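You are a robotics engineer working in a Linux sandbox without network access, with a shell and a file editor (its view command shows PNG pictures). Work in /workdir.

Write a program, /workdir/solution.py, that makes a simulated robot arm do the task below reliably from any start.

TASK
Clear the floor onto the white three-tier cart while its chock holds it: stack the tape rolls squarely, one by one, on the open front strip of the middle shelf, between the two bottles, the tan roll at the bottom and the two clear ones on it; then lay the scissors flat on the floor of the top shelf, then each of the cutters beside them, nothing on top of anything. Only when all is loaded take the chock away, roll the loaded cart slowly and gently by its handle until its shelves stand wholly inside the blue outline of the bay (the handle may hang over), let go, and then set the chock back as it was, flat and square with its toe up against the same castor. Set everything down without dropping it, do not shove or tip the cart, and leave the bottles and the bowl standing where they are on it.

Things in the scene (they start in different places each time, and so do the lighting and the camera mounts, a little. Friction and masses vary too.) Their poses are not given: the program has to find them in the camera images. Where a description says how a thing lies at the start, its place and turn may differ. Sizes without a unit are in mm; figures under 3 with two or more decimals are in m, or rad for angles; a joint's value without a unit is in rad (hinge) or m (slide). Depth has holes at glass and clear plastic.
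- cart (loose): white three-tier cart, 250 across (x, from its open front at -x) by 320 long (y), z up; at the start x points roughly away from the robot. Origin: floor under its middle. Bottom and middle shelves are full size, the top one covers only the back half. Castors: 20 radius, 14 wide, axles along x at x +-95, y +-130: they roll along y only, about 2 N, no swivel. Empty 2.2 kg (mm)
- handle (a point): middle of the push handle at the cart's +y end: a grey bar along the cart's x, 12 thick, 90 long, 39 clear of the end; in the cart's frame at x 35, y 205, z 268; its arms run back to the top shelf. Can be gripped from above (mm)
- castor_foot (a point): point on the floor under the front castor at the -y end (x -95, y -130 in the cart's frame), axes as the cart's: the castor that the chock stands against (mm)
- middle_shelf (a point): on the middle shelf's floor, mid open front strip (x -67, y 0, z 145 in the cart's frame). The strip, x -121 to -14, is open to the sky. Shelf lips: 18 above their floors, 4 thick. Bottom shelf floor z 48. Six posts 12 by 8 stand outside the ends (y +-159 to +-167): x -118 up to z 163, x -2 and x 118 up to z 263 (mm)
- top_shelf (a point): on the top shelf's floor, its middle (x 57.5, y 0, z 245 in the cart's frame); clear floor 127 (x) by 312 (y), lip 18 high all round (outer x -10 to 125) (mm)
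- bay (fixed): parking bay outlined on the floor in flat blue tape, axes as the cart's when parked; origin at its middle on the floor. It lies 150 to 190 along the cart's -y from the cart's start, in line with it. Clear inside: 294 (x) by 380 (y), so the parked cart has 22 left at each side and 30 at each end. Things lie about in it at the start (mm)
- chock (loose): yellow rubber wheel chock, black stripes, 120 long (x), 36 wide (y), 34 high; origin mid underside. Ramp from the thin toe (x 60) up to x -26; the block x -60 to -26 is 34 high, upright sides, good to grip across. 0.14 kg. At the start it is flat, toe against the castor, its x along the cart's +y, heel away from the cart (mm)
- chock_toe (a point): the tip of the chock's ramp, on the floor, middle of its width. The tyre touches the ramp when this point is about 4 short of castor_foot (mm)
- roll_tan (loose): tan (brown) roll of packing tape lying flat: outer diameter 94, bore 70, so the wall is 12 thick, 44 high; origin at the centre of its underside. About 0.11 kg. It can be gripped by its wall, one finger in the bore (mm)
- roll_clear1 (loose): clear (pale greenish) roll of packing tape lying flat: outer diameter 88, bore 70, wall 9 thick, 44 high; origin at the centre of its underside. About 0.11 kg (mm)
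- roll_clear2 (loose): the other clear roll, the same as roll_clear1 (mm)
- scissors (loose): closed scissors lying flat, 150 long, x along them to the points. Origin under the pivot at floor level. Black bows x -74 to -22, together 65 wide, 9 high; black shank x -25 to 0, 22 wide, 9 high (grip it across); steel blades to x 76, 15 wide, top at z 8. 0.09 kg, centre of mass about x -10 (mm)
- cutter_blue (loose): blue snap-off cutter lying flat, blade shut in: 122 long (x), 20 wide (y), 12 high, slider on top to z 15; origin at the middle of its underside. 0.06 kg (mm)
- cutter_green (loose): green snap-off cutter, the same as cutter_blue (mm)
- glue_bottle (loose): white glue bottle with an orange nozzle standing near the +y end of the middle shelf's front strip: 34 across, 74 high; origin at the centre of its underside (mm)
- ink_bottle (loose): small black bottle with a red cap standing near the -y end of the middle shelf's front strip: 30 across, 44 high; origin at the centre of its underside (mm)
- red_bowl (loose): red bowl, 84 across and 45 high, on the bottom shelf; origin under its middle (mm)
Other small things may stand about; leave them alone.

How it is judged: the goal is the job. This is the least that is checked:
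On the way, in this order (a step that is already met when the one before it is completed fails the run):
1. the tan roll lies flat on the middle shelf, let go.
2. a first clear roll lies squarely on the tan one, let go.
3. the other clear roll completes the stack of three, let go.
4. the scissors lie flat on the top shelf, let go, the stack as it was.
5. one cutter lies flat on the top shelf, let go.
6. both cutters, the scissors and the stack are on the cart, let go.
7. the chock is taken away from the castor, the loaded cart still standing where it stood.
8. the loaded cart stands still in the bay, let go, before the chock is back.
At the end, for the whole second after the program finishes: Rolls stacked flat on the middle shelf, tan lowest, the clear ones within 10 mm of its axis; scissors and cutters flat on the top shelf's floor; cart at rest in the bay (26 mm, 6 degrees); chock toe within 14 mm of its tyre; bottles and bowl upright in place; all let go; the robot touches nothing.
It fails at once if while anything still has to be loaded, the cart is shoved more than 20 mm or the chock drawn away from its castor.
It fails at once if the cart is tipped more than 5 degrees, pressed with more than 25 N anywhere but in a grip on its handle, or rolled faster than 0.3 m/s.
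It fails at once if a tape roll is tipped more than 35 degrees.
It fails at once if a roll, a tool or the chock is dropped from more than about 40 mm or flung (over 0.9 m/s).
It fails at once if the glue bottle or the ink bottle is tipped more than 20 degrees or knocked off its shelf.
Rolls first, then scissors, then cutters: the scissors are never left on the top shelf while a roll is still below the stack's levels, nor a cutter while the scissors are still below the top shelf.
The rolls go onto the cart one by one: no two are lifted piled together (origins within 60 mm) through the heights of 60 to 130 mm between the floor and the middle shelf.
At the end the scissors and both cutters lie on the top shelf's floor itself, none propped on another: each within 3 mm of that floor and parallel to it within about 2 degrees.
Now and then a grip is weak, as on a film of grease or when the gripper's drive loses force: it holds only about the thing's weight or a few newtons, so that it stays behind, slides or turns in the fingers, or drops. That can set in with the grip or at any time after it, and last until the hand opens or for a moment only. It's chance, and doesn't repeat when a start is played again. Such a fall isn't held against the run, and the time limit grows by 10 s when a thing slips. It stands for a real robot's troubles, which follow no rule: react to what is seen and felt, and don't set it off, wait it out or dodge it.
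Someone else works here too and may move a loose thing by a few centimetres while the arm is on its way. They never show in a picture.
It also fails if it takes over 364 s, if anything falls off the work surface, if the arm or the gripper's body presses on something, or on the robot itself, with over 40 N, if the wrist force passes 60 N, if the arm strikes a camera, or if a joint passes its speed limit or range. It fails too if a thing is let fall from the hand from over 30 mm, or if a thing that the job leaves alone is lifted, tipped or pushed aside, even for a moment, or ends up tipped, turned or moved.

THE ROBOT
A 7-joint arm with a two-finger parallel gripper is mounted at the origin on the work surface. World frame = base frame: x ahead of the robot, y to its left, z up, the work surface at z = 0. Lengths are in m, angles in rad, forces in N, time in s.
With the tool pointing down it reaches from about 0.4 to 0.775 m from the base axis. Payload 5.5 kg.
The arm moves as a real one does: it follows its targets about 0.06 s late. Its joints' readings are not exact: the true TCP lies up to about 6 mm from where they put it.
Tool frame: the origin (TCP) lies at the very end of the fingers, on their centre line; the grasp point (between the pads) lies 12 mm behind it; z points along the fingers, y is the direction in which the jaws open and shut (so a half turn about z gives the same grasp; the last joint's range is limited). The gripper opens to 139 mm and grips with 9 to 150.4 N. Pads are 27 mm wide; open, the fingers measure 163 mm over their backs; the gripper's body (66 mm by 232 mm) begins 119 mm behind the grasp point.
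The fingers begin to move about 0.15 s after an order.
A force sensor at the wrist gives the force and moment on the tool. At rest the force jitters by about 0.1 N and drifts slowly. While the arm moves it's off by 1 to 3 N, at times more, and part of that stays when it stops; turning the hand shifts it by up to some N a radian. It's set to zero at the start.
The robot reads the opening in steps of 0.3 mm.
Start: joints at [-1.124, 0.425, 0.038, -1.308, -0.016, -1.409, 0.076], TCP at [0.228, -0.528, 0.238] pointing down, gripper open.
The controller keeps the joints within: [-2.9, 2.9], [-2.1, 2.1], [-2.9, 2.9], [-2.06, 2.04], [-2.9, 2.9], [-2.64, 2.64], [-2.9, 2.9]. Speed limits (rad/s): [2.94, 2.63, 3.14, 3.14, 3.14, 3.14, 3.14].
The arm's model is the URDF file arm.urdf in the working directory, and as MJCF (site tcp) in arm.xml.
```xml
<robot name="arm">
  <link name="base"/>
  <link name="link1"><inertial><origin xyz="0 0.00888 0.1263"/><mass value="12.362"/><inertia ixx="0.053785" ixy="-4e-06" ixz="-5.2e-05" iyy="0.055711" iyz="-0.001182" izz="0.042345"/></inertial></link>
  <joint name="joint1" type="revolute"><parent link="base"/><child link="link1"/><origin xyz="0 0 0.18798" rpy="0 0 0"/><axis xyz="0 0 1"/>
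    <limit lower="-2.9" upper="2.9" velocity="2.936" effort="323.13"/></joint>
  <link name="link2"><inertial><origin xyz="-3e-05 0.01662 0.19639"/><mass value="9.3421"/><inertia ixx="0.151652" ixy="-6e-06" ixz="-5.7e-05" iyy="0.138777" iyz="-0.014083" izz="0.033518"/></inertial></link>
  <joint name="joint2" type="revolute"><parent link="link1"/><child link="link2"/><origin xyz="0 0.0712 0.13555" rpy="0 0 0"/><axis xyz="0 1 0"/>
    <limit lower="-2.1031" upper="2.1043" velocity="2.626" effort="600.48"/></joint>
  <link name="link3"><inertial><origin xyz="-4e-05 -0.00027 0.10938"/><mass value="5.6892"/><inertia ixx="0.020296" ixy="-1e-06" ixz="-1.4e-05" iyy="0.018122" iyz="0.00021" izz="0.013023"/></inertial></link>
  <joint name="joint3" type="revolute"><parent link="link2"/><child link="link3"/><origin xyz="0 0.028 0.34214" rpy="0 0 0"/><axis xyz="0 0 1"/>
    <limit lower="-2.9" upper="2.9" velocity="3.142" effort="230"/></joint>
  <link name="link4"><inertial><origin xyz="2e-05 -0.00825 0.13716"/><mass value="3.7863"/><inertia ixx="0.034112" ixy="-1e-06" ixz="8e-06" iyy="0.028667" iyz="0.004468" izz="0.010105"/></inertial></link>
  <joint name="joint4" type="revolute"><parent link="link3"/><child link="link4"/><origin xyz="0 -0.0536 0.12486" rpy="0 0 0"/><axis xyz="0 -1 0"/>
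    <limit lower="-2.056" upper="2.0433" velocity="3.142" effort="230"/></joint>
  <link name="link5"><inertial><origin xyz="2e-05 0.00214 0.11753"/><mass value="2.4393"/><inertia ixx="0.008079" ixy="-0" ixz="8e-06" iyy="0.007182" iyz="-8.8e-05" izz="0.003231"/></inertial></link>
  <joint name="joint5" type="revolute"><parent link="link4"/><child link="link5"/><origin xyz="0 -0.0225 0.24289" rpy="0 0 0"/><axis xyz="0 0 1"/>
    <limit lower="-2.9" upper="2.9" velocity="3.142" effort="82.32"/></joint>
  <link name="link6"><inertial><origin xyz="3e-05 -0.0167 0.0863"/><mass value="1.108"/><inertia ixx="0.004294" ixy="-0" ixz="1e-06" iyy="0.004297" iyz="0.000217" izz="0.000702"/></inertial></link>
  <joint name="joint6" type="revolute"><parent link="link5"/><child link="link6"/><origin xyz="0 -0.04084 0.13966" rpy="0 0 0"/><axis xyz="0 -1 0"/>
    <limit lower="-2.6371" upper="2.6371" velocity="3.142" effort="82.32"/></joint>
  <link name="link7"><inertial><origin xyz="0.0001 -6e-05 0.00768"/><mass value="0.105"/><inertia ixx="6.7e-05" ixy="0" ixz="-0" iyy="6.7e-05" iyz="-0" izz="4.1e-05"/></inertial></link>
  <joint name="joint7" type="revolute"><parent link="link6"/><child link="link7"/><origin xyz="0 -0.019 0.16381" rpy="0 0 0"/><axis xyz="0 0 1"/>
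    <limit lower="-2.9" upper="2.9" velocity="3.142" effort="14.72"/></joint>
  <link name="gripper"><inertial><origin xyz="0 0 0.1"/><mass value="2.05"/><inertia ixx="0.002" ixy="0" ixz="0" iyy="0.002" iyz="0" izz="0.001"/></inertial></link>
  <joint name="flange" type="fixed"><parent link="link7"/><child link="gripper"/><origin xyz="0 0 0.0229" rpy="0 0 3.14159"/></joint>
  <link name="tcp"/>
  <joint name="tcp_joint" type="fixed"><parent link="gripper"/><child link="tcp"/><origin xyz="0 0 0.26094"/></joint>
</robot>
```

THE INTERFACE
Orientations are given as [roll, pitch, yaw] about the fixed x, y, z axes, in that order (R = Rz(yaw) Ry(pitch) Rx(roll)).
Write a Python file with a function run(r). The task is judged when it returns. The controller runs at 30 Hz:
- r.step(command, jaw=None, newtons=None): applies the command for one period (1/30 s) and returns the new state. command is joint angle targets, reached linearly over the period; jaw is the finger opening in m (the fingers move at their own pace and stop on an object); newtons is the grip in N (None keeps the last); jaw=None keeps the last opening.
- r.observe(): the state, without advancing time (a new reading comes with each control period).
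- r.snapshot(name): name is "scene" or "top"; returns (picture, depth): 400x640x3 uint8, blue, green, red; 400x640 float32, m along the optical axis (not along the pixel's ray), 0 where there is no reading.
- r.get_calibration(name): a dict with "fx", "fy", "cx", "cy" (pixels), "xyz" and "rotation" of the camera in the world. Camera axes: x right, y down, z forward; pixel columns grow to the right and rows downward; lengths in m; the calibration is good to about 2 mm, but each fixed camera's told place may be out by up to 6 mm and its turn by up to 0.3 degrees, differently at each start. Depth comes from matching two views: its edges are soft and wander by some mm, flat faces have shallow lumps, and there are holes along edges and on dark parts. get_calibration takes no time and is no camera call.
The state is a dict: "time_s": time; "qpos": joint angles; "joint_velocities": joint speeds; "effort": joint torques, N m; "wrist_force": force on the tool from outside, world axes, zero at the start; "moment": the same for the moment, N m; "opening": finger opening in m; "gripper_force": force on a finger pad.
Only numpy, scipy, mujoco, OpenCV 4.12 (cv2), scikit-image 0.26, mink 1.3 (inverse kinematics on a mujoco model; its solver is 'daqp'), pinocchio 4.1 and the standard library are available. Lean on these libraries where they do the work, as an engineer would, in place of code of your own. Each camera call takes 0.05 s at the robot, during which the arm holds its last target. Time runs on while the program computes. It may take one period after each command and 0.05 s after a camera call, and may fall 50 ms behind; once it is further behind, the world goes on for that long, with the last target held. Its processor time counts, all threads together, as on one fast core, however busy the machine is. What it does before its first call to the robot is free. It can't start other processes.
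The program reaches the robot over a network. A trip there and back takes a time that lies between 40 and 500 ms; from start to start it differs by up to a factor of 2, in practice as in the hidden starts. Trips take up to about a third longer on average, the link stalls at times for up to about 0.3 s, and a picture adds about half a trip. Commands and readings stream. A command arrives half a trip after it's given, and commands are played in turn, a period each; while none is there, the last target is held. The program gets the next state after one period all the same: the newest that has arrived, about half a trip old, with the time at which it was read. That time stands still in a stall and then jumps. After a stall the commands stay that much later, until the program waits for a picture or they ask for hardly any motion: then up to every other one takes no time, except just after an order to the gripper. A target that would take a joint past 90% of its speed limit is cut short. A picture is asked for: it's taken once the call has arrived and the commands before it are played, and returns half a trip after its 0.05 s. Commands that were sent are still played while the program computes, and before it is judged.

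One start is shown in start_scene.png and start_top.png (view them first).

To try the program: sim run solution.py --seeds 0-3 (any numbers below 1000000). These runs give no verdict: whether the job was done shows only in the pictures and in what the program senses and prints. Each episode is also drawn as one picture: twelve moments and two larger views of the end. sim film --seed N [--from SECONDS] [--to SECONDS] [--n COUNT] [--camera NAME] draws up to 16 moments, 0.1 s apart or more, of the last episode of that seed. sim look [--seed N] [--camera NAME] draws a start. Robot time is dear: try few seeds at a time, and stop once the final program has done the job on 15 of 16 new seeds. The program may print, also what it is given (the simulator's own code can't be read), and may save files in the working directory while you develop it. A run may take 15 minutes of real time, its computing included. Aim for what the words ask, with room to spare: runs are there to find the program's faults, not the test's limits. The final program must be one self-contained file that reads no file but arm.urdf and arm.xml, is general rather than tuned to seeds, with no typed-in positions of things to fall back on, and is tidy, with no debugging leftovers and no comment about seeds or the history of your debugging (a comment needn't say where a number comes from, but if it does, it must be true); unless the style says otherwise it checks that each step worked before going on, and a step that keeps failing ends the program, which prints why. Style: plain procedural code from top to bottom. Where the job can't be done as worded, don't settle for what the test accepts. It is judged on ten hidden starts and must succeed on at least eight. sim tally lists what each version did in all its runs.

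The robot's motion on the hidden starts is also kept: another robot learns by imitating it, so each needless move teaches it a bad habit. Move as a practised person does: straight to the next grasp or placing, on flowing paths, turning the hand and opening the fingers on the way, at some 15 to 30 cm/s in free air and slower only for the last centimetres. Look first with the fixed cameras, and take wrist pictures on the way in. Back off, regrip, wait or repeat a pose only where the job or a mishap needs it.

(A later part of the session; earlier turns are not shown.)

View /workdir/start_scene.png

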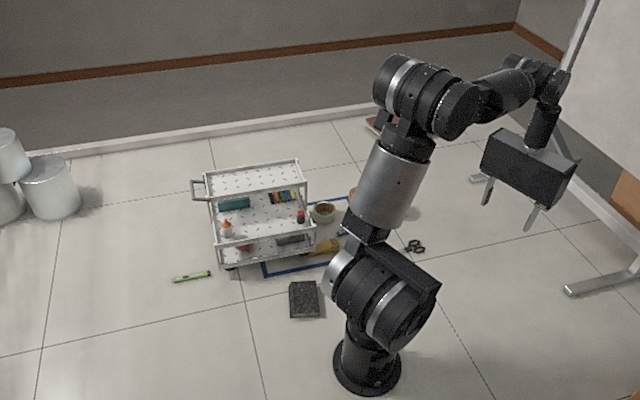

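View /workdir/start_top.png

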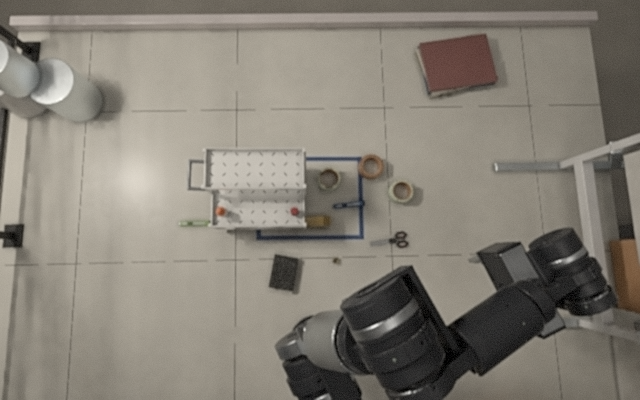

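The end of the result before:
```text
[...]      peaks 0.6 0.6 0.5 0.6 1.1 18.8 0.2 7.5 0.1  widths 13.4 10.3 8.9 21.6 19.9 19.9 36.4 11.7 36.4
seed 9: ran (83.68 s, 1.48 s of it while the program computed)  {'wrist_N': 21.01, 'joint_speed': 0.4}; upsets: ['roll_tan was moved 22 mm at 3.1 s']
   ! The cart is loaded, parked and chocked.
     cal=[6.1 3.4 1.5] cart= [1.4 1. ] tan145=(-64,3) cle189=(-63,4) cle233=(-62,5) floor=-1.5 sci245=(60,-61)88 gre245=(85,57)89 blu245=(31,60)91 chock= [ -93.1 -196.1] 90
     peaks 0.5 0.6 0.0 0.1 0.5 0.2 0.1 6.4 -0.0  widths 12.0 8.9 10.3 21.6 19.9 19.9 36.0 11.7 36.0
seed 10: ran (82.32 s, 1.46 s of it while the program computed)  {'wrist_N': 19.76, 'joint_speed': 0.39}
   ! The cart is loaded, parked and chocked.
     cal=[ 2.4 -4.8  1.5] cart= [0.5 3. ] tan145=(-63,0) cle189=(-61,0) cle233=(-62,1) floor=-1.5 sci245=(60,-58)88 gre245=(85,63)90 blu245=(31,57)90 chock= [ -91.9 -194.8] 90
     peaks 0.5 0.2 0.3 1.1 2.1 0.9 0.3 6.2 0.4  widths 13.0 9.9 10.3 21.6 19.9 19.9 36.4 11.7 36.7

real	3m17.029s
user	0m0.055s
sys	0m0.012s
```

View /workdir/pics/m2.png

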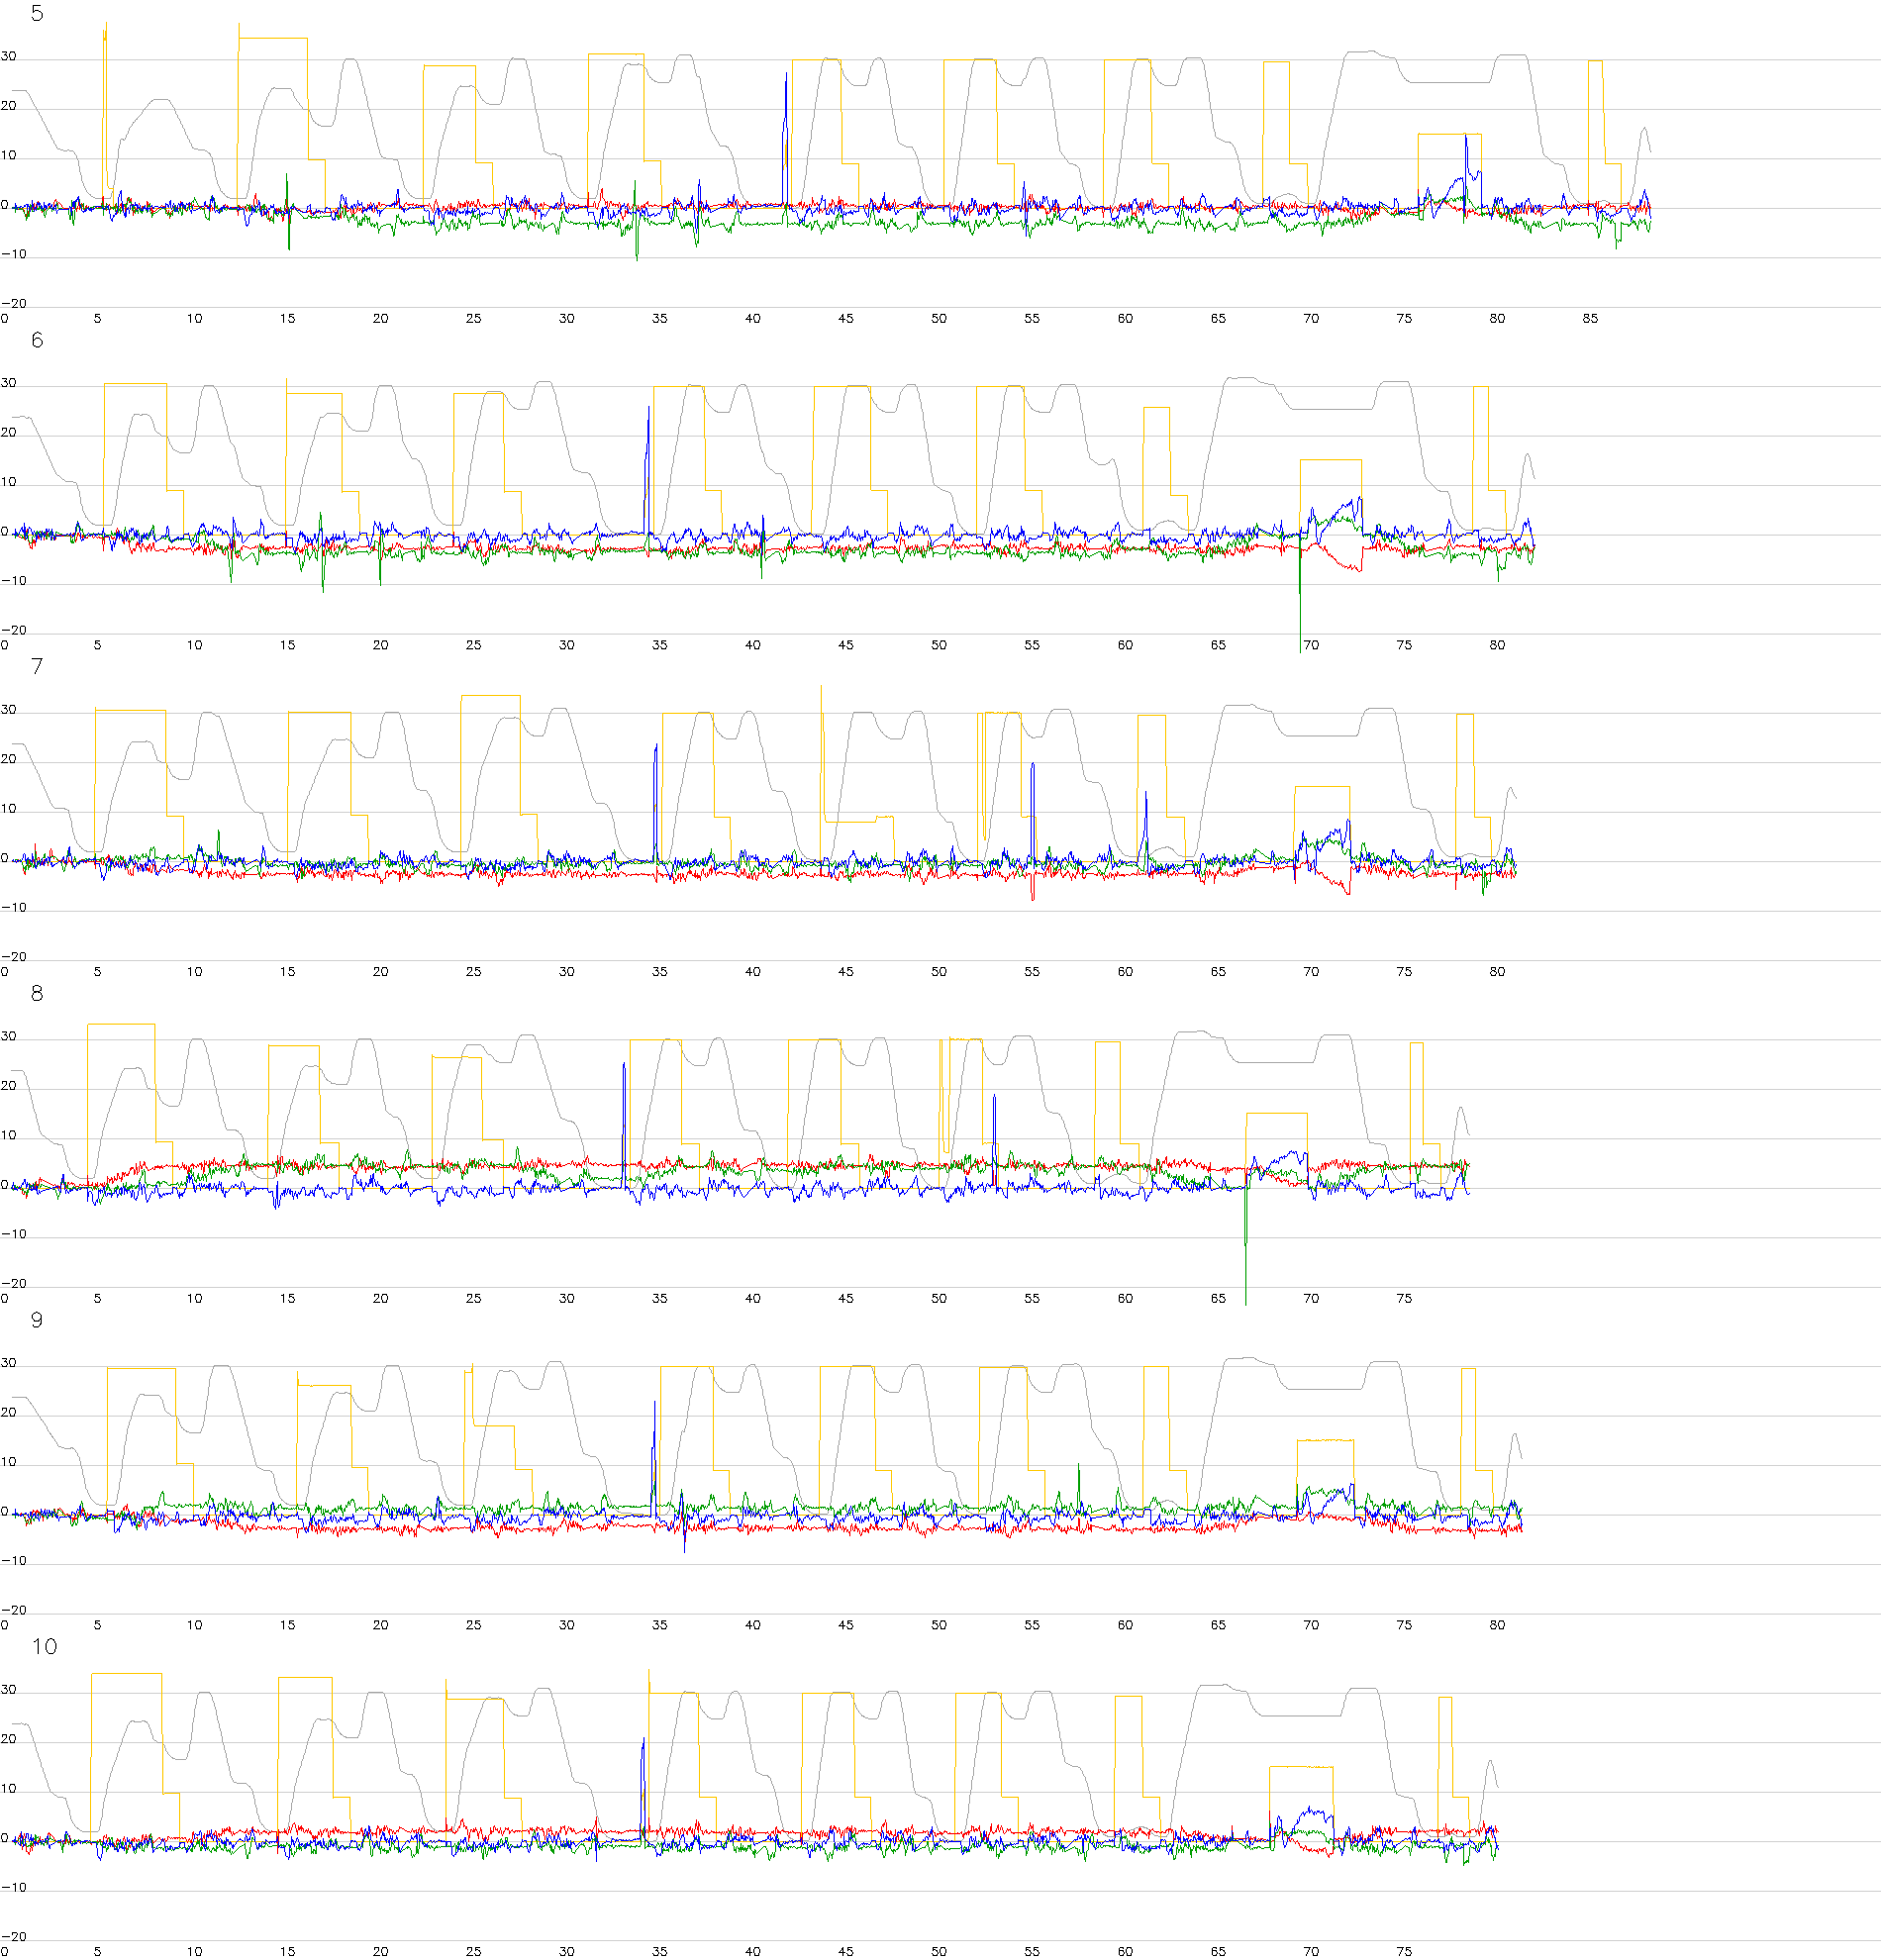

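```bash
cd /workdir/dev; for s in 6 7 8; do grep -A40 "go_and_look chock" ../data/r$s.log | grep -E "chock|cart|handle|calib"; echo; done; python rl.py pics 6
```

View /workdir/pics/m.png

```text
     58.5 go_and_look chock [  -1.9 -148.1]
     58.5 find chock 0 [ -92. -196.] 69
     61.5 close_on chock True 41.2 26 yaw 68 at [-107.7 -236. ] err [0.1 0.  0.1]
     67.6 calibrate_hand 185 [-3.4  4.1  1.5]
     67.6 find_cart [579. 147. -12.] [  0.6 165.5]
     67.6 find chock 0 [ -94.5 -451.5] 90
     67.6 find chock 0 [ -94.5 -451.5] 90
     69.9 close_on handle True 11.7 15 yaw -1 at [ 32. 205.] err [ 0.1 -0.  -0. ]
     76.6 calibrate_hand 187 [0.2 3.  1.5]
     76.6 go_and_look chock [ -0.7 -57.9]
     76.6 find_cart [577.  -17.5  -8. ] [0.6 1. ]
     76.6 find chock 0 [ -99.5 -287. ] 103
     79.2 close_on chock True 36.0 30 yaw 102 at [ -89.9 -329. ] err [ 0.1 -0.1  0.1]
     82.5 calibrate_hand 187 [-0.   3.1  1.5]
     82.5 go_and_look chock [ -1.1 -88. ]
     82.5 find_cart [577.  -12.5 -12. ] [0.5 6. ]
     82.5 find chock 0 [ -93.9 -200. ] 90
    The cart is loaded, parked and chocked.

     58.4 go_and_look chock [  -7. -178.]
     58.4 find chock 0 [ -93.9 -197. ] 90
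     61.2 close_on chock True 36.4 29 yaw 88 at [ -93.9 -240. ] err [ 0.1 -0.1  0.1]
     67.5 calibrate_hand 185 [-5.8 -0.3  1.5]
     67.5 find_cart [527. 198. -20.] [  1.6 155.1]
     67.5 find chock 0 [ -93.4 -437.9] 90
     67.5 find chock 0 [ -93.4 -437.9] 90
     69.6 close_on handle True 11.7 15 yaw -2 at [ 32. 205.] err [-0.   0.1 -0. ]
     76.0 calibrate_hand 186 [-2.7 -1.2  1.5]
     76.0 go_and_look chock [ -3.4 -88. ]
     76.0 find_cart [520.   45.1 -35. ] [0.5 2. ]
     76.0 find chock 0 [ -92.3 -285.9] 90
     78.3 close_on chock True 36.4 30 yaw 88 at [ -92.3 -328.9] err [ 0.1 -0.1  0.1]
     81.5 calibrate_hand 187 [-3.  -1.1  1.5]
     81.5 go_and_look chock [  -4.6 -117.9]
     81.5 find_cart [520.   49.1 -35. ] [0.4 6. ]
     81.5 find chock 0 [ -92.  -193.9] 90
    The cart is loaded, parked and chocked.

     56.3 go_and_look chock [   7.5 -162.8]
     56.3 find chock 0 [ -96.2 -197.9] 90
     58.9 close_on chock True 36.4 30 yaw 93 at [ -96.2 -240.9] err [ 0.1 -0.   0.1]
     65.1 calibrate_hand 190 [ 3.1 -2.9  1.4]
     65.1 find_cart [517. 165.  57.] [  0.3 176. ]
     65.1 find chock 0 [ -91.5 -459.2] 90
     65.1 find chock 0 [ -91.5 -459.2] 90
     67.0 close_on handle True 11.7 15 yaw 3 at [ 32. 205.] err [0.1 0.2 0. ]
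     73.6 calibrate_hand 193 [ 1.4 -3.2  1.4]
     73.6 go_and_look chock [  2.7 -57.9]
     73.6 find_cart [525.1 -10.9  42. ] [ 0.3 -0. ]
     73.6 find chock 0 [ -92.3 -279.1] 90
     75.8 close_on chock True 36.4 29 yaw 93 at [ -92.3 -322.1] err [ 0.  -0.2  0.1]
     79.0 calibrate_hand 194 [ 1.6 -3.1  1.4]
     79.0 go_and_look chock [  4.  -87.9]
     79.0 find_cart [525.1 -10.9  46. ] [ 0.3 -0. ]
     79.0 find chock 0 [ -92.  -195.1] 90
    The cart is loaded, parked and chocked.
```

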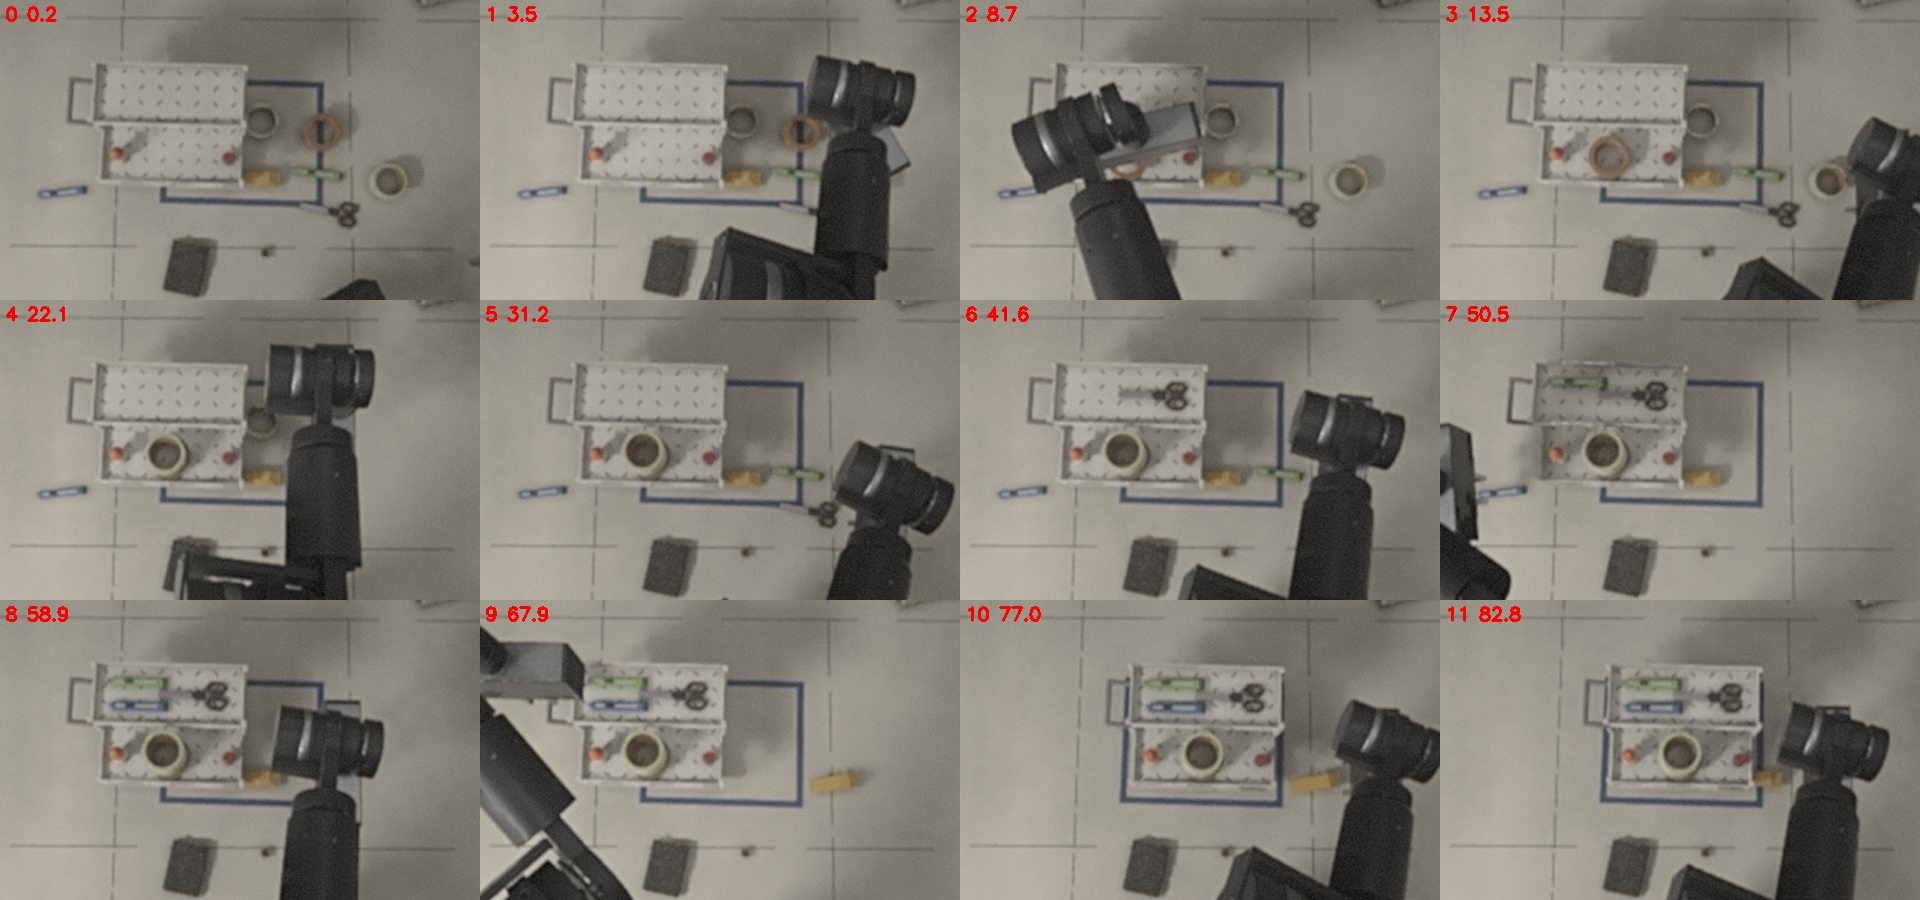

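```bash
cd /workdir; sed -n '1,50p;215,330p' solution.py; echo ......; sed -n '440,930p' solution.py
```

```text
"""Load the cart from the floor, roll it into its bay and chock it again.

Lengths are in m, angles in rad. A thing's pose is (x, y, yaw). The hand's pose is
(x, y, z, yaw, lean, elbow): lean tips the fingers about the jaws' axis, elbow is joint 3.
All poses are in the world as the top camera sees it; the arm is calibrated to that world
from the outline of the gripper's body in the same pictures.
"""
from copy import copy
from itertools import product
from types import SimpleNamespace

import cv2
import mink
import mujoco
import numpy as np
from scipy import ndimage
from scipy.interpolate import make_interp_spline
from scipy.spatial.distance import cdist
from scipy.spatial.transform import Rotation

PERIOD = 1 / 30
SPEED, RAMP = 0.28, 0.4     # m/s in free air; seconds taken to get up to speed
ELBOW = 0.5                 # swung to the right, the arm leaves the cart in the camera's view
SHOULDER = np.array([0, 0, 0.3235])
HAND_LENGTH, STRETCH = 0.448, 0.838     # wrist to TCP; furthest the wrist goes from the shoulder
WORKSPACE = np.array([0.55, 0.0]), 0.6  # middle and half width of the floor that is searched
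FIRM, LIGHT = 30, 9         # grips in N: to carry, and to let a thing yield as it is set down
TRIES = 4
UP = np.eye(6)[2]

MIDDLE_SHELF, TOP_SHELF, OVER_CART = 0.145, 0.245, 0.300
ROLL_HEIGHT, BORE = 0.044, 0.035
STACK_X = -0.067
CHOCKED = -0.095, -0.194    # the chock's origin in the cart's frame when it touches the tyre
CHOCK_ASIDE = 0.085         # how far short of that it waits while the cart rolls in
# Width between the pads, opening on the way in, and height of the fingertips over the base.
GRIPS = {
    "tan roll": (0.012, 0.064, 0.019),
    "clear roll": (0.009, 0.058, 0.019),
    "scissors": (0.022, 0.048, 0.0018),
    "blue cutter": (0.020, 0.046, 0.0025),
    "green cutter": (0.020, 0.046, 0.0025),
    "chock": (0.036, 0.062, 0.010),
    "handle": (0.012, 0.038, 0.254),
}
SHELF_FLOORS = {MIDDLE_SHELF: (-0.121, -0.014, -0.156, 0.156), TOP_SHELF: (-0.006, 0.121, -0.156, 0.156)}
# The cart as boxes in its frame: x0, x1, y0, y1, top.
CART_BOXES = [(-0.125, 0.125, -0.167, 0.167, 0.163), (-0.010, 0.125, -0.167, 0.167, 0.263),
              (-0.010, 0.080, 0.160, 0.211, 0.274)]

    if feature == "blue off tape" and base == 0:
        shown &= bay_shape(*np.moveaxis(to_local(job.bay, grid(centre, cells, step)), 2, 0)) > 0.005
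    return np.float32((values - 0.3) * shown)


def match(job, name, base, centre, reach, yaws, step):
    """The best pose of a thing within reach of centre, and how well it stands out there."""
    cells = int(np.ceil(reach / step))
    scores = np.zeros((len(yaws), 2 * cells + 1, 2 * cells + 1), np.float32)
    for feature, z, shape, surround in LOOKS[name]:
        probe = grid((0, 0), 55, 0.004)
        extent = np.linalg.norm(probe[shape(probe[..., 0], probe[..., 1]) < surround], axis=1).max()
        half = int(extent / step) + 3
        distance = shape(*np.moveaxis(grid((0, 0), half, step), 2, 0))
        inside = np.clip(0.5 - distance / step, 0, 1)
        around = np.clip(0.5 - (distance - surround) / step, 0, 1) - inside
        # A lighter surround makes a half hidden cutter count as reaching on under its cover.
        stencil = np.float32(inside / inside.sum() - (0.35 if "cutter" in name else 1) * around / around.sum())
        seen = evidence(job, feature, base, z, centre, cells + half, step)
        for score, yaw in zip(scores, yaws):
            turn = cv2.getRotationMatrix2D((half, half), np.degrees(yaw), 1)
            score += cv2.matchTemplate(seen, cv2.warpAffine(stencil, turn, stencil.shape), cv2.TM_CCORR)
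    k, i, j = np.unravel_index(scores.argmax(), scores.shape)
    return np.array([centre[0] + (i - cells) * step, centre[1] + (j - cells) * step, yaws[k]]), scores.max()


def without_roll(job, pose, base):
    """A copy of the job in whose picture the roll at pose counts as hidden."""
    pixel = project(job.view.cam, np.array([*pose[:2], base + 0.03])).astype(int)
    other = copy(job)
    other.view = copy(job.view)
    other.view.height = cv2.circle(job.view.height.copy(), pixel, 14, 1, -1)
    return other


def find(job, name, base, centre, reach):
    """A loose thing lying flat at height base within reach of centre, or None."""
    if "roll" in name:
        pose, score = match(job, "any roll", base, centre, reach, [0], 0.003)
        if score < 0.38:
            return None
        rim = np.array([[*pose[:2] + 0.041 * heading(angle), base + 0.035] for angle in np.arange(0, 6.28, 0.1)])
        height, tint = (ndimage.map_coordinates(image, project(job.view.cam, rim).T[::-1], order=1)
                        for image in (job.view.height, job.view.features["greenish"]))
        if (np.median(tint) > 0.008) != (name == "clear roll") or not 0.012 < np.median(height) - base < 0.052:
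            return find(without_roll(job, pose, base), name, base, centre, reach)
        pose, score = match(job, name, base, pose, 0.008, [0], 0.001)
    elif name == "chock":
        square = job.cart[2] + np.pi / 2
        pose, _ = match(job, "whole chock", base, centre, reach, square + np.linspace(-1.5, 1.5, 21), 0.004)
        pose, _ = match(job, name, base, pose, 0.04, pose[2] + np.linspace(-0.45, 0.45, 13), 0.002)
        yaw = square if abs(pose[2] - square) < 0.2 else pose[2]    # the pads square up the rest
        pose, score = match(job, name, base, pose, 0.012, [yaw], 0.001)
    else:
        yaws = np.arange(0, 2 * np.pi if name == "scissors" else np.pi, np.pi / 12)
        pose, _ = match(job, name, base, centre, reach, yaws, 0.004)
        pose, score = match(job, name, base, pose, 0.012, pose[2] + np.linspace(-0.18, 0.18, 13), 0.001)
    if score < (0.42 if name == "scissors" else 0.17):
        return None
    return SimpleNamespace(name=name, pose=pose, base=base)


def find_anywhere(job, name):
    shelves = [TOP_SHELF, MIDDLE_SHELF]
    if name == "clear roll":
        shelves = [MIDDLE_SHELF + tier * ROLL_HEIGHT for tier in (2, 1, 0)]
    thing = find(job, name, 0, *WORKSPACE)
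    for base in shelves:
        thing = thing or find(job, name, base, job.cart, 0.15)
    if not thing:
        raise RuntimeError(f"the {name} is nowhere to be seen lying flat")
    return thing


def find_cart(job, centre, reach, yaws):
    pose, score = match(job, "cart outline", 0, centre, reach, yaws, 0.005)
    if score < 0.3:
        raise RuntimeError("the cart is not to be seen")
    pose, _ = match(job, "cart", 0, pose, 0.014, pose[2] + np.linspace(-0.045, 0.045, 7), 0.002)
    return match(job, "cart", 0, pose, 0.003, pose[2] + np.linspace(-0.008, 0.008, 5), 0.001)[0]


def find_bay(job):
    guess = to_world(job.cart, 0, -0.17)
    pose, _ = match(job, "bay", 0, guess, 0.04, job.cart[2] + np.linspace(-0.02, 0.02, 5), 0.003)
    pose, score = match(job, "bay", 0, pose, 0.003, pose[2] + np.linspace(-0.009, 0.009, 7), 0.0015)
    if score < 0.07:
        raise RuntimeError("the bay is not to be seen")
    return pose


def clutter_around(job, thing):
    """Points near a thing where something small stands up from the level it lies on."""
    height = rectify(job.view, job.view.height, thing.base + 0.03, thing.pose, 40, 0.004) - thing.base
    height = cv2.blur(height, (3, 3))
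    return grid(thing.pose, 40, 0.004)[(height > 0.02) & (ndimage.maximum_filter(height, 9) < 0.085)]


# ---------------------------------------------------------------- the arm and its calibration

def frame(job, q, name="tcp", kind="site"):
    job.probe.update(q)
    matrix = job.probe.get_transform_frame_to_world(name, kind).as_matrix()
    return matrix[:3, 3], matrix[:3, :3]


def sensitivity(config, point):
    """How a point of the hand moves with the calibration: a shift and seven joint offsets."""
    jacobian = np.zeros((3, 7))
    mujoco.mj_jac(config.model, config.data, jacobian, None, point, config.model.body("gripper").id)
    return np.hstack([np.eye(3), jacobian])


def hand_error(job):
    """Where the TCP is, less where the joints put it: x and y as seen, z as felt."""
    tcp = job.arm.data.site("tcp").xpos
......

def send(job, pose):
    job.pose = np.array(pose)
    job.state = job.robot.step(solve(job, job.arm, job.pose, 2), job.jaw, job.grip)
    job.forces.append(job.state["wrist_force"])


def hold(job, seconds):
    for _ in range(round(seconds / PERIOD)):
        send(job, job.pose)


def trajectory(waypoints, speed, landing):
    """Poses, one a period, along the waypoints with rounded corners, from rest to rest.

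    With landing, the last centimetres are slow."""
    scale = np.array([1, 1, 1, 0.15, 0.3, 0.2])
    corners = [waypoints[0] * scale]
    for point in waypoints[1:]:
        if np.linalg.norm(point * scale - corners[-1]) > 0.0005:
            corners.append(point * scale)
    if len(corners) == 1:
        return []
    path, u = [corners[0]], np.linspace(0, 1, 60)[:, None]
    for before, corner, after in zip(corners, corners[1:], corners[2:]):
        legs = [(end - corner) * min(0.49, 0.06 / np.linalg.norm(end - corner)) for end in (before, after)]
        path.extend(corner + (1 - u) ** 2 * legs[0] + u ** 2 * legs[1])
    path = np.array(path + [corners[-1]])
    lengths = np.append(0, np.linalg.norm(np.diff(path, axis=0), axis=1).cumsum())
    curve = make_interp_spline(lengths, path, k=1)
    s, ds = np.linspace(0, lengths[-1], int(lengths[-1] / 0.002) + 8, retstep=True)
    bend = np.linalg.norm(np.gradient(np.gradient(curve(s), ds, axis=0), ds, axis=0), axis=1)
    acceleration = speed / RAMP
    limit = np.minimum(speed, np.sqrt(1.5 * acceleration / (bend + 1e-6)))
    if landing:
        limit = np.minimum(limit, 0.015 + 3 * (s[-1] - s))
    limit[[0, -1]] = 0
    pace = np.sqrt((limit ** 2 + 2 * acceleration * abs(s - s[:, None])).min(axis=1))
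    times = np.append(0, (2 * ds / (pace[1:] + pace[:-1])).cumsum())
    progress = np.interp(np.arange(0, times[-1] + 2 * PERIOD, PERIOD), times, s)
    return curve(ndimage.uniform_filter1d(progress, 3, mode="nearest")) / scale


def lost_grip(job):
    return job.held is not None and job.state["opening"] < job.held - 0.005


def move(job, waypoints, speed=SPEED, landing=False, opening=None):
    """Follow the waypoints, setting the fingers to opening once they are under way.

    Returns "done", or "lost" or "touched" if that ended the move early."""
    start = job.pose
    for pose in trajectory([start, *waypoints], speed, landing):
        close = np.linalg.norm(pose[:3] - waypoints[-1][:3]) < 0.03
        if opening and np.linalg.norm(pose[:3] - start[:3]) > 0.045:
            job.jaw = opening
        if landing and close and job.held:
            job.grip = LIGHT
        stride = pose - job.pose
        send(job, pose)
        if lost_grip(job):
            for share in np.linspace(0.85, 0, 6):
                send(job, job.pose + share * stride)
            return "lost"
        if landing and close and job.forces[-1][2] - np.median(job.forces[-45:], axis=0)[2] > 6:
            send(job, [*pose[:2], hand_place(job)[2], *pose[3:]])
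            return "touched"
    return "done"


def feel_floor(job):
    """Creep down until the fingertips touch the floor, and measure the hand's height from there.

    The target stays close to the last reading, which bounds the force however late that is."""
    unloaded = np.median(job.forces[-20:], axis=0)[2]
    for _ in range(round(8 / PERIOD)):
        pose, z = job.pose.copy(), hand_place(job)[2]
        if job.forces[-1][2] - unloaded > 3:
            job.floor, job.floor_felt = job.floor + z, True
            return
        pose[2] = min(pose[2], max(pose[2] - 0.008 * PERIOD, z - 0.0008))
        send(job, pose)
    raise RuntimeError("the fingertips do not find the floor")


def close_on(job, name, grip=FIRM):
    """Shut the fingers. Returns whether they stopped at the thing's width."""
    job.jaw, job.grip = 0.0, grip
    hold(job, 0.33)
    for _ in range(round(2 / PERIOD)):
        before = job.state
        send(job, job.pose)
        opening = job.state["opening"]
        still = job.state["time_s"] > before["time_s"] and abs(opening - before["opening"]) < 0.0004
        if opening < 0.003 or still and job.state["gripper_force"] > grip / 2:
            break
    if abs(opening - GRIPS[name][0] - 0.002) < 0.006:
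        job.held = min(opening, GRIPS[name][0])
    return job.held is not None


def let_go(job, room=0.014):
    job.jaw, job.held = max(job.state["opening"], job.held or 0) + room, None
    for _ in range(round(2 / PERIOD)):
        send(job, job.pose)
        if job.state["opening"] > job.jaw - 0.7 * room:
            return
    raise RuntimeError("the fingers do not open")


def route(job, goal, cruise=OVER_CART, margin=0.075, lane=0.125):
    """Waypoints from the hand's pose to goal that cross the cart at the height cruise.

    The hand climbs and sinks at least margin off the cart's ends, and passes them at a
    cart x of no more than lane. It turns only while its body is clear of the cart."""
    ends = to_local(job.cart, [job.pose, goal])
    sides = [np.sign(y) * (abs(y) > 0.167) for y in ends[:, 1]]
    halves = []
    for pose, (x, y), other, side in zip((job.pose, goal), ends, ends[::-1], sides):
        points = [(x, y, max(pose[2], cruise))]
        if side and pose[2] < TOP_SHELF:
            gate = side * (0.167 + margin)
            near = abs(y) < 0.3 or side > 0
            points = [(x, side * max(abs(y) + 0.015 * near, 0.25), max(pose[2], 0.16 if near else 0.1))]
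            if sides[0] != sides[1]:
                gate_x = x + (other[0] - x) * np.clip((gate - y) / (other[1] - y), 0, 1)
                points.append((min(gate_x, lane, -0.075 if side > 0 else lane), gate, cruise))
        halves.append([hand_pose(to_world(job.cart, x, y), z, *pose[3:5]) for x, y, z in points])
    way = np.array(halves[0] + halves[1][::-1])
    gone = np.append(0, np.linalg.norm(np.diff(way[:, :3], axis=0), axis=1).cumsum() + 1e-9)
    way[:, 3:5] = job.pose[3:5] + (goal - job.pose)[3:5] * (gone / gone[-1])[:, None]
    for point in way:
        while extension(point) > STRETCH and point[0] > 0:
            point[0] -= 0.002
    return [*way, goal]


# ---------------------------------------------------------------- picking up

def clearance(job, thing, grasp, clutter):
    """The least room that the open fingers and the gripper's body have at a grasp."""
    def outline(half_x, half_y):
        return np.array([to_world(grasp[[0, 1, 3]], x, y)
                         for x in (-half_x, half_x) for y in np.linspace(-half_y, half_y, 15)])
    fingers, body = outline(0.0135, GRIPS[thing.name][1] / 2 + 0.012), outline(0.033, 0.116)
    room = cdist(fingers, clutter).min(initial=1)
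    for points, z in ((fingers, grasp[2]), (body, grasp[2] + 0.131)):
        x, y = to_local(job.cart, points).T
        for *sides, top in CART_BOXES:
            if top > max(z - 0.01, thing.base + 0.02):
                room = min(room, box(x, y, *sides).min())
< truncated lines 319-324 >
... stacking_yaw(job, roll, grasp):
    """The hand's yaw for stacking: the outer finger keeps off the front lip and the top shelf."""
    x, y = to_local(job.cart, grasp) - to_local(job.cart, roll.pose)
    walls = np.radians(np.arange(75, 111 if roll.name == "tan roll" else 181, 5))
    yaws = grasp[3] + wrap(np.append(walls, -walls) - np.arctan2(y, x))
    return min(yaws, key=lambda yaw: abs(yaw - grasp[3]) + 1.1 * abs(yaw - job.cart[2] - np.pi / 2))


def plan_grasp(job, thing):
    """The hand's pose for gripping a thing: with room around it, and with little turning."""
    width, _, height = GRIPS[thing.name]
    z, across = thing.base + height, job.cart[2] + np.pi / 2
    clutter = clutter_around(job, thing)
    if "roll" in thing.name:
        clutter = clutter[np.linalg.norm(clutter - thing.pose[:2], axis=1) > 0.062]
        options = []
        for yaw, side in product(across + np.radians(np.arange(-195, 31, 15)), (-1, 1)):
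            grasp = hand_pose(thing.pose[:2] + side * (BORE + width / 2) * heading(yaw + np.pi / 2), z, yaw)
            end = stacking_yaw(job, thing, grasp)
            turning = abs(yaw - job.pose[3]) + 1.05 * abs(end - yaw) + abs(end - across) + 0.2 * abs(np.sin(yaw - across))
            if -2 < end < 2.2:
                options.append((turning, grasp))
    else:
        own = to_local(thing.pose, clutter)
        clutter = clutter[box(*own.T, -0.075, 0.075, -0.032, 0.032) > 0]
        spots = {"scissors": [-0.008], "chock": [-0.043]}.get(thing.name, np.linspace(-0.045, 0.045, 19))
        yaw = across + wrap(thing.pose[2] - across + 0.3, np.pi) - 0.3
        options = [(50 * abs(x), hand_pose(to_world(thing.pose, x, 0), z, yaw)) for x in spots]
    rated = [(cost, clearance(job, thing, grasp, clutter), grasp) for cost, grasp in options if in_reach(grasp)]
    rated = [(cost + 400 * max(0, 0.016 - room), grasp) for cost, room, grasp in rated if room > 0.002]
    if not rated:
        raise RuntimeError(f"the hand cannot get at the {thing.name}")
    return min(rated, key=lambda option: option[0])[1]


def face_points(thing):
    _, z, shape, _ = LOOKS[thing.name][0]
    own = grid((0, 0), 13, 0.006).reshape(-1, 2)
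    return np.array([[*to_world(thing.pose, x, y), thing.base + z] for x, y in own[shape(*own.T) < 0.004]])


def go_and_look(job, thing):
    """Bring the hand as near over a thing as leaves it, and what was last loaded, in view. Look."""
    grasp = plan_grasp(job, thing)
    watched = [face_points(other) for other in (thing, job.placed) if other]
    job.placed = None
    outward = np.sign(to_local(job.cart, grasp)[1]) * heading(job.cart[2] + np.pi / 2)
    for aside in np.arange(0, 0.19, 0.015):
        z = OVER_CART + 0.01 if thing.base else 0.08 + 0.6 * aside
        stop = hand_pose(grasp[:2] + aside * outward, z, grasp[3])
        if share_in_view(job, stop, watched) > (0.98 if thing.name == "chock" else 0.8):
            break
    way = route(job, stop, max(OVER_CART, min(job.pose[2] + 0.055, 0.315)))
    move(job, way, opening=GRIPS[thing.name][1])
    look(job)


def stand_back(job):
    """After a mishap: take the arm out of the camera's view of the floor and the cart, and look."""
    job.held = None
    move(job, route(job, hand_pose(to_world(job.bay, -0.15, -0.45), 0.22, job.pose[3])), opening=0.04)
    look(job)


def find_again(job, thing):
    """The thing as it lies now. If it has been moved, the hand follows it for a clear look."""
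    for _ in range(TRIES):
        seen = find(job, thing.name, thing.base, thing.pose, 0.065)
        if seen and (np.linalg.norm(seen.pose[:2] - thing.pose[:2]) < 0.012
                     or share_in_view(job, job.pose, [face_points(seen)]) > 0.7):
            return seen
        print(f"The {thing.name} has moved.")
        if not seen:
            stand_back(job)
        thing = seen or find_anywhere(job, thing.name)
        go_and_look(job, thing)
    raise RuntimeError(f"the {thing.name} cannot be pinned down")


def pick_up(job, thing):
    """Go down from the looking pose and grip. Returns whether the thing is in the hand."""
    grasp = plan_grasp(job, thing)
    above = grasp + UP * min(0.085, job.pose[2] - grasp[2])
    way = route(job, above) if abs(grasp[3] - job.pose[3]) > 0.3 else [above]
    unsure = grasp[2] < 0.006 and not job.floor_felt
    if move(job, [*way, grasp + UP * 0.001 * unsure], landing=True) == "touched" and job.pose[2] > 0.006:
        return False
    if unsure:
        feel_floor(job)
        send(job, grasp)
    if close_on(job, thing.name):
        return True
    let_go(job, 0.02)
    return False


def set_down(job, way, on_floor=False):
    """Carry the held thing along way and let go of it. Returns whether it stayed in the hand.

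    The arm is very stiff, so it stops a hair above the surface instead of pressing on it."""
    outcome = move(job, [*way[:-1], way[-1] + UP * 0.001], landing=True)
    if outcome == "lost":
        return False
    if outcome == "touched" and on_floor:   # the light grip lets a sagging thing right itself
        move(job, [way[-1]], speed=0.04)
    let_go(job)
    return True


# ---------------------------------------------------------------- loading

def find_load(job):
    """The six things on the floor, in the order of loading."""
    clear = find_anywhere(job, "clear roll")
    rolls = [clear, find_anywhere(without_roll(job, clear.pose, 0), "clear roll")]
    cutters = [find_anywhere(job, "blue cutter"), find_anywhere(job, "green cutter")]
    for pair in (rolls, cutters):
        pair.sort(key=lambda thing: to_local(job.cart, thing.pose)[1])
    return [find_anywhere(job, "tan roll"), *rolls, find_anywhere(job, "scissors"), *cutters]


def tool_place(job, index):
    """Where a tool goes on the top shelf, in the cart's frame: the cutters flank the blades."""
    if index == 3:
        return 0.0575, -0.058 * job.blades
    return 0.0575 + (0.027 if index == 4 else -0.027), 0.062 * job.blades


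def load(job, index, thing):
    """Move one thing to its place on the cart. Returns whether it stayed in the hand."""
    if not pick_up(job, thing):
        return False
    grasp = job.pose.copy()
    if index < 3:
        base = MIDDLE_SHELF + index * ROLL_HEIGHT
        place = job.stack if index else to_world(job.cart, STACK_X, 0)
        turn = stacking_yaw(job, thing, grasp) - grasp[3]
        goal = carried_to(job, thing, np.append(place, thing.pose[2] + turn), base)
        overhang = (to_local(job.cart, [thing.pose[:2], place]) - to_local(job.cart, [grasp, goal])).max(axis=0)
        way = route(job, goal, max(base + 0.055, 0.24), 0.1 + max(overhang[1], 0), STACK_X - 0.02 - overhang[0])
        way[-2] = way[-2] + level(-0.004 * heading(job.cart[2]))
        if index == 0:      # the strip is a close fit, and here the camera sees the hand well
            if move(job, [*way[:-1], [*way[-2][:2], goal[2] + 0.035, *goal[3:]]]) == "lost":
                return False
            look(job)
            way = [goal + 0.02 * UP, goal]
    else:
        base = TOP_SHELF
        turn = job.cart[2] + np.pi / 2 - grasp[3]
        if index == 3:
            job.blades = np.sign(np.sin(thing.pose[2] + turn - job.cart[2]))
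        place = to_world(job.cart, *tool_place(job, index))
        way = route(job, carried_to(job, thing, np.append(place, thing.pose[2] + turn), base), margin=0.11)
    job.placed = SimpleNamespace(name=thing.name, pose=np.append(place, thing.pose[2] + turn), base=base)
    return set_down(job, way)


def count_loaded(job, things, expected):
    """How many of the first expected things the last picture shows in their places, in order."""
    rolls = 0
    for tier in reversed(range(min(expected, 3))):
        middle = to_world(job.cart, STACK_X, 0)
        roll = find(job, things[tier].name, MIDDLE_SHELF + tier * ROLL_HEIGHT, middle, 0.04)
        if roll and tier == 0 and abs(to_local(job.cart, roll.pose)[0] - STACK_X) < 0.010:
            job.stack = roll.pose[:2]
        if roll and job.stack is not None and np.linalg.norm(roll.pose[:2] - job.stack) < 0.007:
            rolls = tier + 1
            break
    if rolls < 3:
        return rolls
    for index in range(3, expected):
        place = np.append(to_world(job.cart, *tool_place(job, index)), job.cart[2] + np.pi / 2)
        tool = find(job, things[index].name, TOP_SHELF, place, 0.02)
        if (not tool or (abs(to_local(place, tool.pose)) > (0.022, 0.010)).any()
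                or abs(wrap(tool.pose[2] - place[2], np.pi)) > 0.17):
            return index
    return expected


def load_cart(job, things):
    """Load the things in order. Ends with the hand near the chock and the load checked."""
    loaded, failures = 0, [0] * len(things)
    go_and_look(job, things[0])
    while loaded < len(things):
        expected = loaded + 1
        if load(job, loaded, find_again(job, things[loaded])):
            go_and_look(job, [*things, chock_at(job.cart)][expected])
            if count_loaded(job, things, expected) == expected:
                loaded = expected
                continue
        stand_back(job)
        loaded = count_loaded(job, things, expected)
        if loaded < expected:
            name = things[loaded].name
            print(f"The {name} is not in its place.")
            failures[loaded] += 1
            if failures[loaded] == TRIES:
                raise RuntimeError(f"the {name} could not be loaded in {TRIES} tries")
            things[loaded] = find_anywhere(job, name)
        go_and_look(job, [*things, chock_at(job.cart)][loaded])


# ---------------------------------------------------------------- chock and cart

def chock_at(cart, gap=0.0):
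    """The chock lying square, gap short of the castor of a cart at that pose."""
    pose = np.append(to_world(cart, CHOCKED[0], CHOCKED[1] - gap), cart[2] + np.pi / 2)
    return SimpleNamespace(name="chock", pose=pose, base=0)


def find_chock(job, near):
    return find(job, "chock", 0, near, 0.08) or find_anywhere(job, "chock")


def track_cart(job):
    """Find the cart again. While it is in line with the bay, the long tape gives its yaw best."""
    job.cart = find_cart(job, job.cart, 0.2, job.cart[2] + np.linspace(-0.08, 0.08, 5))
    if abs(job.cart[2] - job.bay[2]) < 0.035:
        job.cart = match(job, "cart", 0, job.cart, 0.005, [job.bay[2]], 0.001)[0]


def remove_chock(job):
    """Draw the chock straight back to beyond the bay. Ends with the hand over the handle."""
    aside = chock_at(job.bay, CHOCK_ASIDE)
    back = level(-heading(aside.pose[2]))
    for _ in range(TRIES):
        chock = find_chock(job, chock_at(job.cart).pose)
        if pick_up(job, chock):
            goal = carried_to(job, chock, aside.pose, 0)
            if set_down(job, [job.pose + 0.05 * back + 0.012 * UP, goal + 0.022 * UP, goal], on_floor=True):
                go_to_handle(job)
                if to_local(job.bay, find_chock(job, aside.pose).pose)[1] < CHOCKED[1] - 0.03:
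                    return
        print("The chock is not out of the way.")
        stand_back(job)
        go_and_look(job, find_chock(job, aside.pose))
    raise RuntimeError(f"the chock could not be taken away in {TRIES} tries")


def handle_grasp(cart):
    """The hand's pose on the handle, leaning no more than the arm's reach demands."""
    for lean in np.arange(0, 0.5, 0.02):
        grasp = hand_pose(to_world(cart, 0.032, 0.205), GRIPS["handle"][2], cart[2], lean)
        if in_reach(grasp + 0.07 * UP):
            return grasp
    raise RuntimeError("the handle is out of reach")


def go_to_handle(job):
    move(job, route(job, handle_grasp(job.cart) + 0.05 * UP, OVER_CART + 0.015, 0.09), opening=GRIPS["handle"][1])
    look(job)
    track_cart(job)


def park_cart(job):
    """Roll the cart into the bay by its handle. Ends with the hand near the chock."""
    chock = find_chock(job, chock_at(job.bay, CHOCK_ASIDE).pose)
    for _ in range(TRIES):
        grasp = handle_grasp(job.cart)
        if move(job, [grasp + 0.045 * UP, grasp], landing=True) == "done":
            if close_on(job, "handle", FIRM / 2):
                run_in = -to_local(job.bay, job.cart)[1] * heading((job.cart[2] + job.bay[2] + np.pi) / 2)
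                if move(job, [grasp + level(run_in)], speed=0.07) == "done":
                    job.cart[:2] += run_in
            let_go(job, 0.022)
        go_and_look(job, chock)
        track_cart(job)
        corners = [to_world(job.cart, x, y) for x, y in product((-0.125, 0.125), (-0.16, 0.16))]
        if (abs(to_local(job.bay, corners)) < (0.140, 0.178)).all():
            return
        print("The cart is not well inside the bay.")
        go_to_handle(job)
    raise RuntimeError(f"the cart could not be parked in {TRIES} tries")


def replace_chock(job):
    """Slide the chock in under the shelf, landing it as its ramp meets the tyre."""
    chock = find_chock(job, chock_at(job.bay, CHOCK_ASIDE).pose)
    for _ in range(TRIES):
        home = chock_at(job.cart)
        back = level(-heading(home.pose[2]))
        if pick_up(job, chock):
            goal = carried_to(job, chock, home.pose, 0)
            set_down(job, [job.pose + 0.006 * UP, goal + 0.04 * back + 0.006 * UP,
                           goal + 0.012 * back + 0.0015 * UP, goal], on_floor=True)
        go_and_look(job, home)
        track_cart(job)
        chock = find_chock(job, home.pose)
        home = chock_at(job.cart)
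        if (abs(to_local(home.pose, chock.pose)) < 0.007).all() and abs(chock.pose[2] - home.pose[2]) < 0.12:
            return
        print("The chock is not square against the castor.")
    raise RuntimeError(f"the chock could not be set back in {TRIES} tries")


# ---------------------------------------------------------------- the job

def run(r):
    cv2.setNumThreads(1)
    model = mujoco.MjModel.from_xml_path("arm.xml")
    job = SimpleNamespace(
        robot=r, arm=mink.Configuration(model), probe=mink.Configuration(model),
        tasks=[mink.FrameTask("tcp", "site", 1, 0.5), mink.PostureTask(model, 0.1 * np.eye(7)[2])],
        calibration=np.zeros(10), edges=[], floor=0.0, floor_felt=False, forces=[],
        jaw=None, grip=FIRM, held=None, placed=None, stack=None, blades=1)
    job.state = r.observe()
    job.arm.update(job.state["qpos"])
    tcp, turn = frame(job, job.state["qpos"])
    job.pose = np.array([*tcp, np.arctan2(turn[1, 0], turn[0, 0]), 0, job.state["qpos"][2]])

    picture, depth = r.snapshot("top")
    job.view = make_view(level_camera(r.get_calibration("top"), depth), picture, depth)
    calibrate_hand(job)
    try:
        job.cart = find_cart(job, WORKSPACE[0], 0.4, np.linspace(-0.4, 0.4, 17))
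        job.bay = find_bay(job)
        job.cart[2] = job.bay[2]
        load_cart(job, find_load(job))
        remove_chock(job)
        park_cart(job)
        replace_chock(job)
        print("The cart is loaded, parked and chocked.")
    except RuntimeError as reason:
        print(f"Stopped: {reason}.")
```

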